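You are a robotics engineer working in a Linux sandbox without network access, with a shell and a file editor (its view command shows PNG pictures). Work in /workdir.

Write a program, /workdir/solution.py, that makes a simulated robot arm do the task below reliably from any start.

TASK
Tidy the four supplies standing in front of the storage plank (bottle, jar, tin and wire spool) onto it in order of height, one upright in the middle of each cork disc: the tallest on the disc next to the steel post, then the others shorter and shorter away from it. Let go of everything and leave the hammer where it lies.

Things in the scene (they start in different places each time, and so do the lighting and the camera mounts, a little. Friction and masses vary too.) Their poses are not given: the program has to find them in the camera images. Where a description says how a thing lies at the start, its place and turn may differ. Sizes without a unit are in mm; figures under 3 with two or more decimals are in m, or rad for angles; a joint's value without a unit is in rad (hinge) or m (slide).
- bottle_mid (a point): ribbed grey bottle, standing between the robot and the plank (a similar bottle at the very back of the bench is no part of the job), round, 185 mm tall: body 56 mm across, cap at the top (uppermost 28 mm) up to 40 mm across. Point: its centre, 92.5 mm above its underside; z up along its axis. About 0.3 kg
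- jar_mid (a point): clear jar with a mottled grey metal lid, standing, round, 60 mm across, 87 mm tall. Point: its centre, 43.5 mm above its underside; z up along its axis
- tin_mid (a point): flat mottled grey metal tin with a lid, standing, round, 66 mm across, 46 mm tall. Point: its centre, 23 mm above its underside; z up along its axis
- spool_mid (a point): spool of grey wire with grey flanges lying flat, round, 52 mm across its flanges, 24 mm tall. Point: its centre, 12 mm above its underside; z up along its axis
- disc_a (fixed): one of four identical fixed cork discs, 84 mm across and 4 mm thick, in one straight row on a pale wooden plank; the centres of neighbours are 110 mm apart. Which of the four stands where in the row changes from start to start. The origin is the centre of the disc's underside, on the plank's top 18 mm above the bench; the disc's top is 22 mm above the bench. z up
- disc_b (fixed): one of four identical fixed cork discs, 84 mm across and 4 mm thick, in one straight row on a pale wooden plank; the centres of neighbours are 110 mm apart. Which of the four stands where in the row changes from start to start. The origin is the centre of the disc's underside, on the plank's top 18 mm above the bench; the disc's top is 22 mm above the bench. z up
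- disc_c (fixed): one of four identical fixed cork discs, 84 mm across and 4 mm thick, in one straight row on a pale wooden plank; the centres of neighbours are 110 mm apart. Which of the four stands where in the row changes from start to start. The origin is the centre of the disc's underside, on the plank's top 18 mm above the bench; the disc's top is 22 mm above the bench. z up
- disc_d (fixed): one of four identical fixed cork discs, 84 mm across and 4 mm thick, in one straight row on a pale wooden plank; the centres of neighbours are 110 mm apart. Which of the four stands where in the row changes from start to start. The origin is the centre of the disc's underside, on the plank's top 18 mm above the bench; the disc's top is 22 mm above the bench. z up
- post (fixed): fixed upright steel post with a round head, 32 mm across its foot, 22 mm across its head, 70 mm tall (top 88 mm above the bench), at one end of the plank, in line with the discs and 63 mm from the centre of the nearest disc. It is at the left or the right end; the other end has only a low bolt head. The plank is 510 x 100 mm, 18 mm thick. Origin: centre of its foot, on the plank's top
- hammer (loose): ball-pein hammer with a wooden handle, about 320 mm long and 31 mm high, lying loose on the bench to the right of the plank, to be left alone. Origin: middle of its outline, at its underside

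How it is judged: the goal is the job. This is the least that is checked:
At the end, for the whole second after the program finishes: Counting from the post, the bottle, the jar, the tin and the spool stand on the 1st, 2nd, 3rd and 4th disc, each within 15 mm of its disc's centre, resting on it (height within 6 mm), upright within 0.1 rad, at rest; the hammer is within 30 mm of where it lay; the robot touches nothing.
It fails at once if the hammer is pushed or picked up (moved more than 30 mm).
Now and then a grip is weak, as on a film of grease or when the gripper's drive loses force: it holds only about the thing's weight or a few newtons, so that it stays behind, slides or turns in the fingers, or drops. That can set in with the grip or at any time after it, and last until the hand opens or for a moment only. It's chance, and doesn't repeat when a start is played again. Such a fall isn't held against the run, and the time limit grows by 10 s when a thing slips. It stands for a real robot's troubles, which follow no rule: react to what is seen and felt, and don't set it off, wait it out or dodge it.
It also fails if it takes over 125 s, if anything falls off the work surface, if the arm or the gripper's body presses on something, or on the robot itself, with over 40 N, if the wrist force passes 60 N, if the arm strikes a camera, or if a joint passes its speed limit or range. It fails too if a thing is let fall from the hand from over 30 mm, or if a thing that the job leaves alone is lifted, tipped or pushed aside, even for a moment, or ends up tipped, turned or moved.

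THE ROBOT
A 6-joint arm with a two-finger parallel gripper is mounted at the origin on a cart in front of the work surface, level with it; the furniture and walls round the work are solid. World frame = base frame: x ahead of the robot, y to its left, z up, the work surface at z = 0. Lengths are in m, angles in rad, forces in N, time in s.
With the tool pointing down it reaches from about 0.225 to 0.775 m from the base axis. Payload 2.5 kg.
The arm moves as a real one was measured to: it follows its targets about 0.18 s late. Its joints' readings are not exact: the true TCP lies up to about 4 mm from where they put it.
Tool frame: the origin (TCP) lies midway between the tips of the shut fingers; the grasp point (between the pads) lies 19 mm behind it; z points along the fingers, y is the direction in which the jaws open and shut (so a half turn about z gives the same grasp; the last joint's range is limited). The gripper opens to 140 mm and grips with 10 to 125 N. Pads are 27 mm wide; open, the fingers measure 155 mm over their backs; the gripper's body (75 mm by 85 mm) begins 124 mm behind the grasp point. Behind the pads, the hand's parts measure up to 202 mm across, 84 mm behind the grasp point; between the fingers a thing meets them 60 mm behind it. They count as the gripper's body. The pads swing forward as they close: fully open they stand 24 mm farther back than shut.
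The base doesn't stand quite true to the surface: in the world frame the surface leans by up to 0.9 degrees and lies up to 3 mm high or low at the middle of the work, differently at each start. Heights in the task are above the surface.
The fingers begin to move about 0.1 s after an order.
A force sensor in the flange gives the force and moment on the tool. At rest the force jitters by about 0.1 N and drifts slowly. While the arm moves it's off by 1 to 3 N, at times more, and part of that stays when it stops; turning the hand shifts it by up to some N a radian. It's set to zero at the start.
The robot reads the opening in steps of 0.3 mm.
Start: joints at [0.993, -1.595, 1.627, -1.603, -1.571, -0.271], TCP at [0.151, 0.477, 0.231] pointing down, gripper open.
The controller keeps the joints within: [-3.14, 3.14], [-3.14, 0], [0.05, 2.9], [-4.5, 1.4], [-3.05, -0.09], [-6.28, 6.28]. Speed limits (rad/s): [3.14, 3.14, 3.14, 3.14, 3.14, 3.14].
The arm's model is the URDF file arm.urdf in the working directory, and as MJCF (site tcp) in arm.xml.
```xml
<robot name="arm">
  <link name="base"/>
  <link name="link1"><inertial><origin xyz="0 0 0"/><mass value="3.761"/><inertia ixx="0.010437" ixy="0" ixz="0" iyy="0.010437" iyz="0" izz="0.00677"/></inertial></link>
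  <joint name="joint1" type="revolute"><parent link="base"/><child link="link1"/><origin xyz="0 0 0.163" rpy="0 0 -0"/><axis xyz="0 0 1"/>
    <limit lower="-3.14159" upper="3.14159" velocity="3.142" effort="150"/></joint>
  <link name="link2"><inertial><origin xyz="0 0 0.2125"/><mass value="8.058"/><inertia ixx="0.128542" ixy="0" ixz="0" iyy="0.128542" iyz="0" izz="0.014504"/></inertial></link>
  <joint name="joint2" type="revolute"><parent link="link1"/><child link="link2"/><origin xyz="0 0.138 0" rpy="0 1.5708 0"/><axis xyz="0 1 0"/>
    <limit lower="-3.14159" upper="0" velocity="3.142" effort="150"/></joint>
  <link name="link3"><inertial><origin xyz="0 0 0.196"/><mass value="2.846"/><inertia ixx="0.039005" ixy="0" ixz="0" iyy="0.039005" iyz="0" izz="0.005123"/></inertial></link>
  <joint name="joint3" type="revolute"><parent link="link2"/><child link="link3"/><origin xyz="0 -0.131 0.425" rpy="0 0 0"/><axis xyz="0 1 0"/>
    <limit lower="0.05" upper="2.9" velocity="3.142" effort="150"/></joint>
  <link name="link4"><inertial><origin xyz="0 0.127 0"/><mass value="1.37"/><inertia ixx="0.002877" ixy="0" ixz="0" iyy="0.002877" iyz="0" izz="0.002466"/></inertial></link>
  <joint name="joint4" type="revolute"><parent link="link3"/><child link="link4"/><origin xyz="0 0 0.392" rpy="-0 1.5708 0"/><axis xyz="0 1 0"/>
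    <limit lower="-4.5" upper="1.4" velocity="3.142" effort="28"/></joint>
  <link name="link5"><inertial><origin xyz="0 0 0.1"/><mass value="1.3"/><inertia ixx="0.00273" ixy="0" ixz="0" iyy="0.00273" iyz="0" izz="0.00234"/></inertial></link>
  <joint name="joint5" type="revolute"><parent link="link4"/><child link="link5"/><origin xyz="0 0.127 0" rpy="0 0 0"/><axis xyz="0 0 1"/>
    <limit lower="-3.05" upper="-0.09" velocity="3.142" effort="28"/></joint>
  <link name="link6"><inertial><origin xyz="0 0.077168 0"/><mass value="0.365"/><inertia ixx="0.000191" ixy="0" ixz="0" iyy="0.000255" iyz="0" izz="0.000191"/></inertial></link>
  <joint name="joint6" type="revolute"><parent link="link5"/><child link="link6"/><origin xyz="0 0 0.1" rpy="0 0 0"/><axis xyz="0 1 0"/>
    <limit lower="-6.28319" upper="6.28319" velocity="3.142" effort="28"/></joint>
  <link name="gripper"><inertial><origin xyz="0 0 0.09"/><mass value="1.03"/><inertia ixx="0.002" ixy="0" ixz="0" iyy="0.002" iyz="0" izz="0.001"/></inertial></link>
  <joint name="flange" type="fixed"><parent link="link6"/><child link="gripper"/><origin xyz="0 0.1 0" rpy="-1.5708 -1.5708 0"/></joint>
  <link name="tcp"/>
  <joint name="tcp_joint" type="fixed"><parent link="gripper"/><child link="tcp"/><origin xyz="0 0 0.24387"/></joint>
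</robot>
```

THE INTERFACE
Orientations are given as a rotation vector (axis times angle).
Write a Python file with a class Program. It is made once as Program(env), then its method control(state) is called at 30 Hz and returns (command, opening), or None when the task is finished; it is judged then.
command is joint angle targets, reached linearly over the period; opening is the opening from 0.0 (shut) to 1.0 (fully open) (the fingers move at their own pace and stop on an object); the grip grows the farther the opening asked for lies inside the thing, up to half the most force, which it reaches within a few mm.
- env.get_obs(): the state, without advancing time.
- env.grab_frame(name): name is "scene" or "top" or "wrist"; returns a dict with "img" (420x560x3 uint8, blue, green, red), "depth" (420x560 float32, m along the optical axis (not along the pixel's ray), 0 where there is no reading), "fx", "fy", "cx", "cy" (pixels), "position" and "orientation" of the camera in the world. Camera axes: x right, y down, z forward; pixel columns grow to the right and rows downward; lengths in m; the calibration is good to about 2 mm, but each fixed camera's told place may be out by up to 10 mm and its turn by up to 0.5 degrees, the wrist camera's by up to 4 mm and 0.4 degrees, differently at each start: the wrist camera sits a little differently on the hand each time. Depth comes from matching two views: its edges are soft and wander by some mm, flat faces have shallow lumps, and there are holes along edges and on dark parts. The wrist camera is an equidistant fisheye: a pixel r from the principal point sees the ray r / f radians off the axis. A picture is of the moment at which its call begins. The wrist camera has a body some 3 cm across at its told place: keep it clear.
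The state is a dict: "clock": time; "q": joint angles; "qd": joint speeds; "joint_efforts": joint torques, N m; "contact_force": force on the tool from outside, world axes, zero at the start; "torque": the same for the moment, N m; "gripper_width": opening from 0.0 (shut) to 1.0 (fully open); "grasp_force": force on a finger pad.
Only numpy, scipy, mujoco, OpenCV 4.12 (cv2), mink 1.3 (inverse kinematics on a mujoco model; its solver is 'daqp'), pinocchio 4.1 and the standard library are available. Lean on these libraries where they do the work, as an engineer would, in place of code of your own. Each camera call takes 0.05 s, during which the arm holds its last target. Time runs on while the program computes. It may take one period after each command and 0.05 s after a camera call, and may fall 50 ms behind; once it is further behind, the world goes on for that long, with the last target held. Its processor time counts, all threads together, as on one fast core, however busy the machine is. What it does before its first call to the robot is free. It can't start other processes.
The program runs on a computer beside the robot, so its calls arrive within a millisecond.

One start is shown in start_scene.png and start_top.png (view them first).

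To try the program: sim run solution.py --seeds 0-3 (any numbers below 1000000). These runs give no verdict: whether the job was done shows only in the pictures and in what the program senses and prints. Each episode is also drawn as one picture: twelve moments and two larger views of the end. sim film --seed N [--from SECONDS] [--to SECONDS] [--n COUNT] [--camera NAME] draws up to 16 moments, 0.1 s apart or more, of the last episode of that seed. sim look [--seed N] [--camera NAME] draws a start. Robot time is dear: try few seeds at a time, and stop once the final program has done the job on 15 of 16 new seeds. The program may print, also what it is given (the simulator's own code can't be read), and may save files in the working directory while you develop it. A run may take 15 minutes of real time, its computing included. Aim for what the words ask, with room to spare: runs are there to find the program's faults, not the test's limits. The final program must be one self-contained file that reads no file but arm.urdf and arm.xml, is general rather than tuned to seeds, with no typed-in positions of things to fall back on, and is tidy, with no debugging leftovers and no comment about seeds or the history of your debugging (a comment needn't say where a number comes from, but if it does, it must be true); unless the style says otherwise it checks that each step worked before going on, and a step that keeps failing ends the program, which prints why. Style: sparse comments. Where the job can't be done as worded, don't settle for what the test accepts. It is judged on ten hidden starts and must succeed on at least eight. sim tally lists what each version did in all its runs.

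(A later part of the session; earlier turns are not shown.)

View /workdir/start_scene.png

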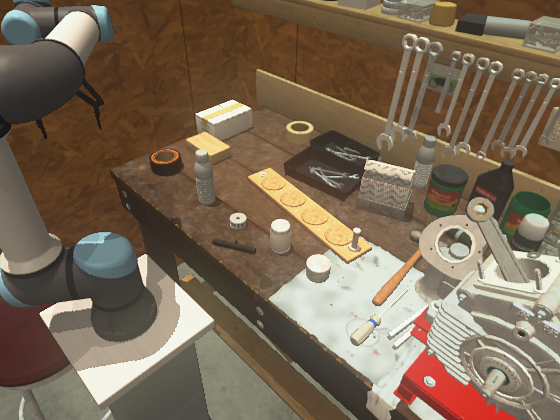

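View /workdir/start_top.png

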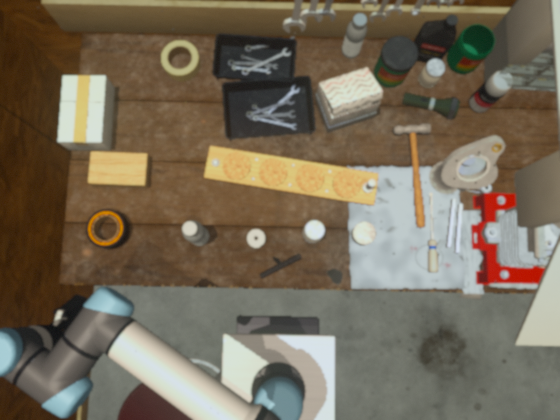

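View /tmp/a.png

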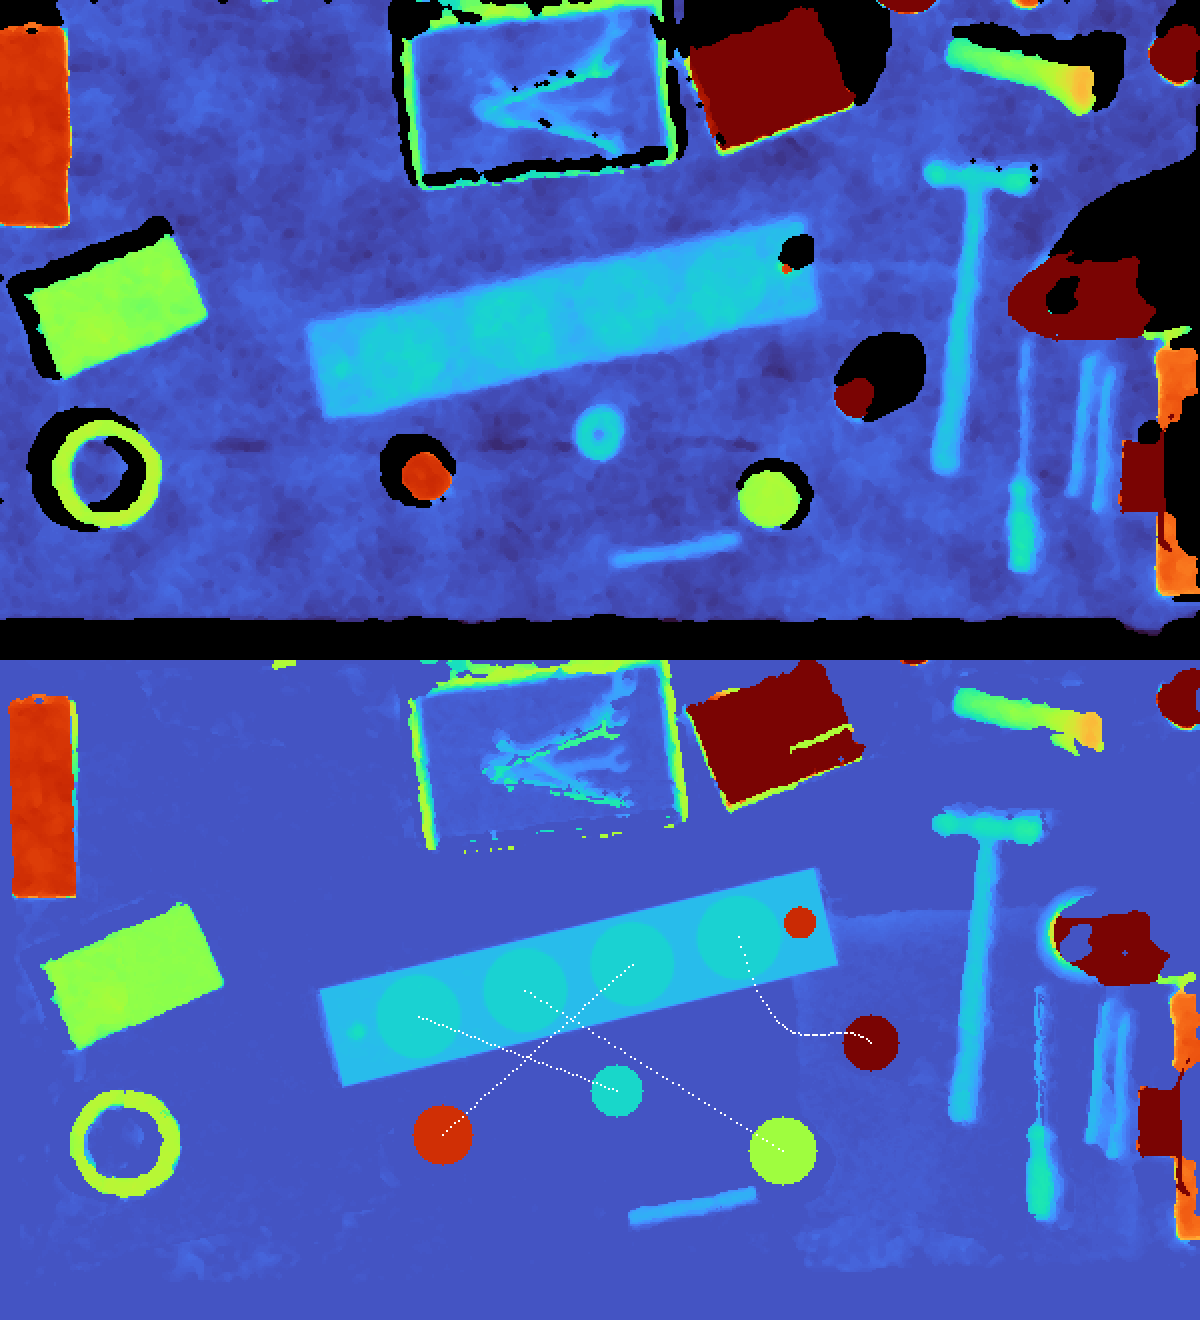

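```bash
cd /workdir; python3 - <<'E'
s=open('solution.py').read()
def rep(a,b):
    global s
    assert s.count(a)==1,a
    s=s.replace(a,b)
rep('''            radius = CELL * (np.sqrt(m["m00"] / np.pi) + 0.3)
            bulge = CELL * (cv2.minEnclosingCircle(contour)[1] + 0.3) - radius
''','''            radius = CELL * (np.sqrt(m["m00"] / np.pi) + 1)
            bulge = CELL * (cv2.minEnclosingCircle(contour)[1] + 1) - radius
''')
rep('''        off_bench = (grow(unknown_as(self.fine_map, -1), 0.04) < -0.5)[cell_of(paths - [0.08, 0])].mean(1)
        reach = np.linalg.norm(paths, axis=2)
        best = np.argmin(8 * levels + lengths + 3 * off_bench + ((reach > 0.75) | (reach < 0.3)).any(1))
''','''        risky = np.any([s.footprint(supply.radius + 0.01) for s in self.supplies if s is not supply], axis=0)
        risky |= GRID[..., 0] < self.front_edge + 0.06
        too_far = (np.linalg.norm(paths, axis=2) > 0.75).any(1)
        best = np.argmin(8 * levels + lengths * (1 + 3 * risky[cell_of(paths)].mean(1)) + 10 * too_far)
''')
rep("self.plank = self.bench = ","self.plank = self.bench = self.front_edge = ")
rep('''        self.rough_map = unknown_as(top.heights, 0)
''','''        self.rough_map = unknown_as(top.heights, 0)
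        self.front_edge = np.percentile(top.points[:, 0], 1)
''')
rep('''        heights = view.heights.copy()
''','''        heights = np.maximum(view.heights, grow(unknown_as(view.heights, 0), CELL))
''')
rep("heights[supply.footprint(0.006)] = np.nan","heights[supply.footprint(0.008)] = np.nan")
rep("Tool-frame centre of the underside and axis of a supply held by its top","Tool-frame centre of the top face and axis of a supply held from above")
open('solution.py','w').write(s)
E
python3 dev/mk.py; sim run dev/t.py --seeds 1
```

```text
seed 1: ran (60.93 s, 0.47 s of it while the program computed)
  peaks (forces smoothed over 0.04 s; joint_speed as a share of its limit): {'wrist_N': 13.93, 'joint_speed': 0.7}
  printed:
      8.2 s    spot bottle True [ 0.5112 -0.2712  0.0918] [0. 0. 1.]
     13.0 s    hold bottle True top [  1.9   0.  -27.6] ax -0.000 w 0.0347 F 61 z 0.314
     14.8 s    hold bottle True top [  1.8   0.  -27.5] ax -0.000 w 0.0347 F 61 z 0.312
     20.4 s  bottle placed
     22.1 s    spot jar True [0.4271 0.1629 0.0435] [0. 0. 1.]
     25.6 s    hold jar True top [  3.    0.  -44.7] ax -0.000 w 0.0564 F 63 z 0.042
     28.5 s    hold jar True top [  3.8   0.  -42.9] ax -0.000 w 0.0556 F 68 z 0.077
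     32.2 s  jar placed
     33.9 s    spot tin True [ 0.4037 -0.1788  0.0215] [0. 0. 1.]
     37.8 s    hold tin True top [  3.6   0.  -35.7] ax -0.000 w 0.0635 F 63 z 0.049
     41.8 s    hold tin True top [  3.5   0.  -35.6] ax -0.000 w 0.0635 F 63 z 0.046
     45.8 s  tin placed
     47.1 s    spot spool True [ 0.4662 -0.0129  0.0116] [0. 0. 1.]
     50.2 s    hold spool True top [  2.5   0.  -18.9] ax -0.000 w 0.0481 F 62 z 0.005
     52.9 s    hold spool True top [  2.8   0.  -18.8] ax -0.000 w 0.0481 F 62 z 0.041
     56.8 s  spool placed
     58.2 s    spot spool True [0.5356 0.1814 0.0339] [0. 0. 1.]
     59.6 s  done: bottle 2.1 mm off, jar 2.5 mm off, tin 5.4 mm off, spool 3.3 mm off
    log 22205 shift [0.0026 0.0026 0.    ] [-0.0022  0.0022  0.    ]
seed 1 drawn, picture: /workdir/pics/film_4_1.png
1 run
```

View /workdir/pics/film_4_1.png

```bash
cd /workdir; cat > dev/tr.py <<'E'
import sys;from u import *
L,F=pickle.load(open(f'/workdir/dev/log_{sys.argv[1]}.pkl','rb'));a,b=map(float,sys.argv[2:4]);n=int(sys.argv[4]) if len(sys.argv)>4 else 1
for st,p,o,nm in [l for l in L if a<=l[0]['clock']<=b][::n]:
    print('%.2f'%st['clock'],fk(st['q'])[0],'%.4f'%p[2],'F',st['contact_force'].round(1),'w %.1f/%.1f g %.1f'%(st['gripper_width']*140,o*1000,st['grasp_force']),nm[-28:])
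E
cat > dev/fr.py <<'E'
import sys;from u import *
L,F=pickle.load(open(f'/workdir/dev/log_{sys.argv[1]}.pkl','rb'));a,b=map(float,sys.argv[2:4])
im=[cv2.putText(f['img'].copy(),'%.1f'%s['clock'],(5,25),0,.9,(0,0,255),2) for n,s,f in F if n=='wrist' and a<=s['clock']<=b][::int(sys.argv[4]) if len(sys.argv)>4 else 1][:12]
im+=[im[0]*0]*(-len(im)%3)
cv2.imwrite('/tmp/a.png',np.vstack([np.hstack(im[i:i+3]) for i in range(0,len(im),3)]))
E
python3 dev/tr.py 22205 24.6 26.4 2; python3 dev/tr.py 22205 29 30.8 2;python3 dev/tr.py 22205 49.4 50.6 2; python3 dev/fr.py 22205 0 42
```

View /tmp/a.png

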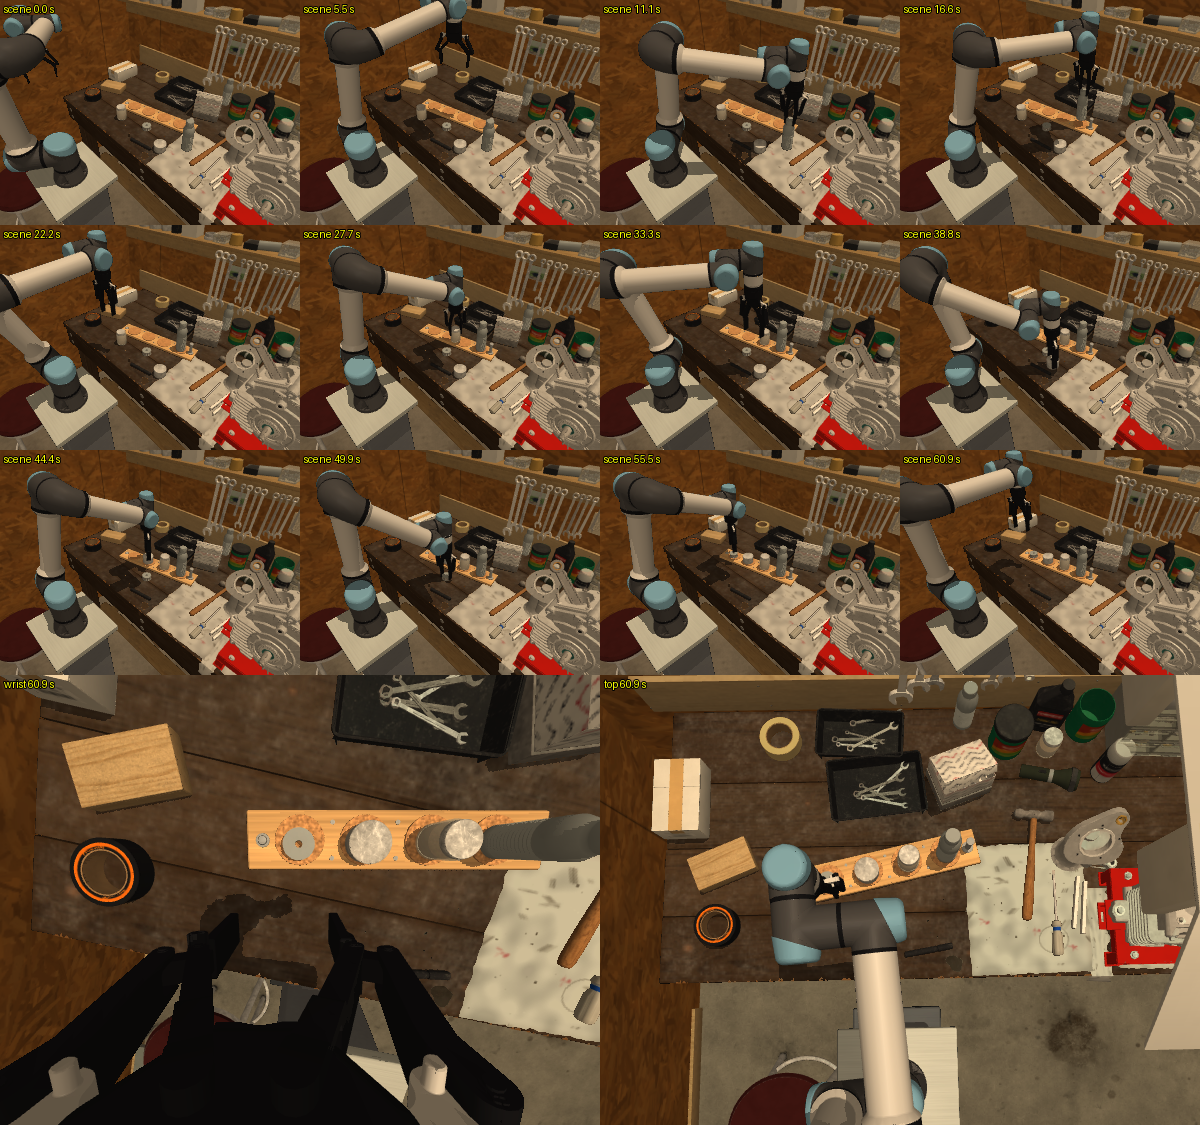

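```text
24.62 [0.4272 0.1629 0.046 ] 0.0418 F [-5.3 -0.3 -0.4] w 86.1/86.0 g 0.0 tidy/transfer/move/step_to
24.69 [0.4271 0.1629 0.0442] 0.0418 F [-5.4  0.1  0. ] w 86.1/86.0 g 0.0 tidy/transfer/move/step_to
24.76 [0.4271 0.1629 0.043 ] 0.0418 F [-5.3 -0.1  0.1] w 86.1/86.0 g 0.0 tidy/transfer/move/step_to
24.82 [0.4271 0.1629 0.0424] 0.0418 F [-5.5 -0.2  0.1] w 86.1/52.0 g 0.0 tidy/transfer/jaws/wait
24.89 [0.4271 0.1629 0.0421] 0.0418 F [-5.5 -0.7  0.4] w 86.1/52.0 g 0.0 tidy/transfer/jaws/wait
24.96 [0.4271 0.1629 0.042 ] 0.0418 F [-5.  -0.4  0.2] w 72.0/52.0 g 0.0 tidy/transfer/jaws/wait
25.02 [0.4274 0.1629 0.0421] 0.0418 F [-12.   -1.4  31.2] w 56.6/52.0 g 57.1 tidy/transfer/jaws/wait
25.09 [0.4278 0.1629 0.0425] 0.0418 F [-5.1 -1.   9.1] w 56.4/52.0 g 63.4 tidy/transfer/jaws/wait
25.16 [0.4278 0.1629 0.0425] 0.0418 F [-5.3 -0.9  9.1] w 56.4/52.0 g 63.4 tidy/transfer/jaws/wait
25.23 [0.4278 0.1629 0.0425] 0.0427 F [-5.6 -1.   9.3] w 56.4/48.4 g 63.4 /transfer/carry/move/step_to
25.29 [0.4278 0.1629 0.0425] 0.0425 F [-4.1 -0.6  6.5] w 56.4/48.4 g 63.3 ransfer/carry/move/halt/wait
25.36 [0.4278 0.1629 0.0426] 0.0425 F [-4.2 -0.5  2.9] w 56.4/48.4 g 62.9 ransfer/carry/move/halt/wait
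25.43 [0.4278 0.1629 0.0426] 0.0425 F [-4.8 -0.7  2.4] w 56.4/48.4 g 62.9 ransfer/carry/move/halt/wait
25.49 [0.4279 0.1629 0.0426] 0.0425 F [-5.3 -1.1  2.1] w 56.4/48.4 g 62.9 ransfer/carry/move/halt/wait
25.56 [0.4279 0.1629 0.0426] 0.0425 F [-5.5 -1.2  2.2] w 56.4/48.4 g 62.9 ransfer/carry/move/halt/wait
25.68 [0.4279 0.1629 0.0426] 0.0430 F [-5.7 -1.2  2.1] w 56.4/48.4 g 62.9 /transfer/carry/move/step_to
25.74 [0.4279 0.1629 0.0426] 0.0444 F [-5.2 -1.1  0.8] w 56.4/48.4 g 62.8 /transfer/carry/move/step_to
25.81 [0.4277 0.1629 0.0427] 0.0468 F [-5.5 -0.3 -2.7] w 56.4/48.4 g 62.7 /transfer/carry/move/step_to
25.88 [0.4275 0.1629 0.0434] 0.0501 F [-5.1 -0.1 -2.8] w 56.4/48.4 g 62.7 /transfer/carry/move/step_to
25.94 [0.4275 0.1629 0.0449] 0.0543 F [-5.  -0.5 -2.8] w 56.4/48.4 g 62.7 /transfer/carry/move/step_to
26.01 [0.4274 0.1629 0.0473] 0.0595 F [-5.3 -0.8 -2.8] w 56.4/48.4 g 62.7 /transfer/carry/move/step_to
26.07 [0.4274 0.1629 0.0506] 0.0654 F [-5.  -0.9 -3. ] w 56.4/48.4 g 62.7 /transfer/carry/move/step_to
26.14 [0.4273 0.1629 0.0548] 0.0722 F [-6.  -0.8 -3.5] w 56.4/48.4 g 62.7 /transfer/carry/move/step_to
26.21 [0.4273 0.1629 0.0598] 0.0798 F [-4.5  0.3 -3.2] w 56.4/48.4 g 62.7 /transfer/carry/move/step_to
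26.27 [0.4272 0.1629 0.0656] 0.0800 F [-4.7 -1.2 -3. ] w 56.4/48.4 g 62.7 /transfer/carry/move/step_to
26.34 [0.4277 0.1623 0.0717] 0.0799 F [-5.8  0.9 -2.4] w 56.4/48.4 g 62.7 /transfer/carry/move/step_to
29.02 [ 0.5948 -0.0362  0.0721] 0.0702 F [ 0.7  0.9 -2.1] w 55.5/48.4 g 68.0 /transfer/carry/move/step_to
29.09 [ 0.5946 -0.0367  0.0711] 0.0702 F [ 0.8  0.8 -2.6] w 55.5/48.4 g 68.0 /transfer/carry/move/step_to
29.16 [ 0.5945 -0.037   0.0705] 0.0702 F [ 0.9  1.3 -2.7] w 55.5/48.4 g 68.0 /transfer/carry/move/step_to
29.23 [ 0.5945 -0.0371  0.0702] 0.0702 F [ 0.5  1.1 -2.5] w 55.5/48.4 g 68.0 /transfer/carry/move/step_to
29.29 [ 0.5945 -0.0372  0.0701] 0.0698 F [ 0.4  0.8 -2.4] w 55.5/48.4 g 68.0 fer/carry/touch_down/step_to
29.36 [ 0.5945 -0.0372  0.07  ] 0.0690 F [ 0.5  0.7 -2.4] w 55.5/48.4 g 68.0 fer/carry/touch_down/step_to
29.43 [ 0.5945 -0.0373  0.0698] 0.0682 F [ 0.4  0.8 -2.1] w 55.5/48.4 g 68.0 fer/carry/touch_down/step_to
29.49 [ 0.5945 -0.0373  0.0694] 0.0674 F [ 0.6  0.9 -2. ] w 55.5/48.4 g 68.0 fer/carry/touch_down/step_to
29.56 [ 0.5945 -0.0373  0.0687] 0.0666 F [ 1.1  1.  -1.9] w 55.5/48.4 g 68.0 fer/carry/touch_down/step_to
29.62 [ 0.5945 -0.0373  0.068 ] 0.0658 F [ 0.6  0.4 -2.1] w 55.5/48.4 g 68.0 fer/carry/touch_down/step_to
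29.69 [ 0.5945 -0.0373  0.0672] 0.0650 F [ 0.5  0.6 -2.3] w 55.5/48.4 g 68.0 fer/carry/touch_down/step_to
29.76 [ 0.5945 -0.0373  0.0664] 0.0642 F [ 0.1  0.2 -2.4] w 55.5/48.4 g 68.0 fer/carry/touch_down/step_to
29.82 [ 0.5945 -0.0373  0.0657] 0.0634 F [-0.1 -0.1  0.4] w 55.5/48.4 g 68.3 fer/carry/touch_down/step_to
29.89 [ 0.5946 -0.0374  0.0653] 0.0654 F [-4.6  0.4 12.6] w 55.5/48.4 g 69.3 r/carry/touch_down/halt/wait
29.96 [ 0.5946 -0.0374  0.0653] 0.0654 F [-4.7  0.9 11.4] w 55.5/48.4 g 69.2 r/carry/touch_down/halt/wait
30.02 [ 0.5946 -0.0374  0.0654] 0.0654 F [-3.2  0.4  6.8] w 55.5/48.4 g 68.8 r/carry/touch_down/halt/wait
30.09 [ 0.5945 -0.0374  0.0655] 0.0654 F [-2.3  0.4  4.7] w 55.5/48.4 g 68.6 r/carry/touch_down/halt/wait
30.16 [ 0.5945 -0.0373  0.0655] 0.0654 F [-1.8  0.4  3.6] w 55.5/48.4 g 68.5 r/carry/touch_down/halt/wait
30.23 [ 0.5945 -0.0373  0.0655] 0.0654 F [-1.4  0.2  3.2] w 55.5/86.0 g 68.5 tidy/transfer/jaws/wait
30.29 [ 0.5945 -0.0373  0.0655] 0.0654 F [-1.3  0.2  3.1] w 55.5/86.0 g 68.5 tidy/transfer/jaws/wait
30.36 [ 0.5945 -0.0373  0.0654] 0.0654 F [0.2 0.6 0.2] w 69.6/86.0 g 0.0 tidy/transfer/jaws/wait
30.43 [ 0.5946 -0.0373  0.0654] 0.0654 F [0.5 0.4 0.3] w 84.7/86.0 g 0.0 tidy/transfer/jaws/wait
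30.49 [ 0.5946 -0.0373  0.0654] 0.0654 F [ 0.3  0.6 -0.2] w 86.1/86.0 g 0.0 tidy/transfer/jaws/wait
30.56 [ 0.5946 -0.0373  0.0654] 0.0654 F [0.2 0.6 0.2] w 86.1/86.0 g 0.0 tidy/transfer/jaws/wait
30.62 [ 0.5946 -0.0373  0.0654] 0.0688 F [0.3 0.7 0.2] w 86.1/86.0 g 0.0 tidy/withdraw/move/step_to
30.69 [ 0.5945 -0.0373  0.0656] 0.0785 F [ 0.2  0.8 -0.3] w 86.1/86.0 g 0.0 tidy/withdraw/move/step_to
30.76 [ 0.5943 -0.0373  0.0674] 0.0939 F [ 0.3  0.8 -1.5] w 86.1/86.0 g 0.0 tidy/withdraw/move/step_to
49.41 [ 0.4661 -0.0129  0.0059] 0.0044 F [-5.4 -1.1 -0.5] w 78.1/78.0 g 0.0 tidy/transfer/move/step_to
49.48 [ 0.4661 -0.0129  0.0051] 0.0044 F [-5.2 -0.9  0. ] w 78.1/44.0 g 0.0 tidy/transfer/jaws/wait
49.54 [ 0.4661 -0.0129  0.0048] 0.0044 F [-5.3 -1.2  0.1] w 78.1/44.0 g 0.0 tidy/transfer/jaws/wait
49.61 [ 0.4662 -0.0129  0.0046] 0.0044 F [-5.4 -1.   0.1] w 64.1/44.0 g 0.0 tidy/transfer/jaws/wait
49.67 [ 0.4664 -0.013   0.0047] 0.0044 F [-16.1   1.3  32.5] w 48.7/44.0 g 53.9 tidy/transfer/jaws/wait
49.74 [ 0.4667 -0.013   0.0051] 0.0044 F [-7.6 -0.7 11.9] w 48.1/44.0 g 62.0 tidy/transfer/jaws/wait
49.81 [ 0.4667 -0.013   0.0051] 0.0044 F [-7.6 -0.6 12.1] w 48.1/44.0 g 62.0 tidy/transfer/jaws/wait
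49.88 [ 0.4667 -0.013   0.0051] 0.0053 F [-7.8 -0.7 12.1] w 48.1/40.1 g 62.0 /transfer/carry/move/step_to
49.94 [ 0.4667 -0.013   0.0051] 0.0051 F [-6.4 -0.8  8.8] w 48.1/40.1 g 61.8 ransfer/carry/move/halt/wait
50.01 [ 0.4667 -0.0131  0.0052] 0.0051 F [-5.  -1.1  3.8] w 48.1/40.1 g 61.6 ransfer/carry/move/halt/wait
50.08 [ 0.4668 -0.0131  0.0052] 0.0051 F [-5.7 -1.3  3.3] w 48.1/40.1 g 61.7 ransfer/carry/move/halt/wait
50.14 [ 0.4668 -0.0131  0.0052] 0.0051 F [-6.1 -1.3  3.4] w 48.1/40.1 g 61.7 ransfer/carry/move/halt/wait
50.21 [ 0.4668 -0.0131  0.0052] 0.0051 F [-6.5 -1.3  3.3] w 48.1/40.1 g 61.7 ransfer/carry/move/halt/wait
50.33 [ 0.4668 -0.0131  0.0052] 0.0056 F [-6.6 -1.3  3.2] w 48.1/40.1 g 61.7 /transfer/carry/move/step_to
50.39 [ 0.4668 -0.0131  0.0052] 0.0072 F [-5.6 -1.4  1.8] w 48.1/40.1 g 61.8 /transfer/carry/move/step_to
50.46 [ 0.4666 -0.013   0.0054] 0.0099 F [-6.1 -1.1 -0.8] w 48.1/40.1 g 62.1 /transfer/carry/move/step_to
50.52 [ 0.4665 -0.013   0.0062] 0.0135 F [-5.6 -1.1 -0.5] w 48.1/40.1 g 62.1 /transfer/carry/move/step_to
50.59 [ 0.4665 -0.013   0.0079] 0.0182 F [-5.2 -1.5 -0.8] w 48.1/40.1 g 62.1 /transfer/carry/move/step_to
```

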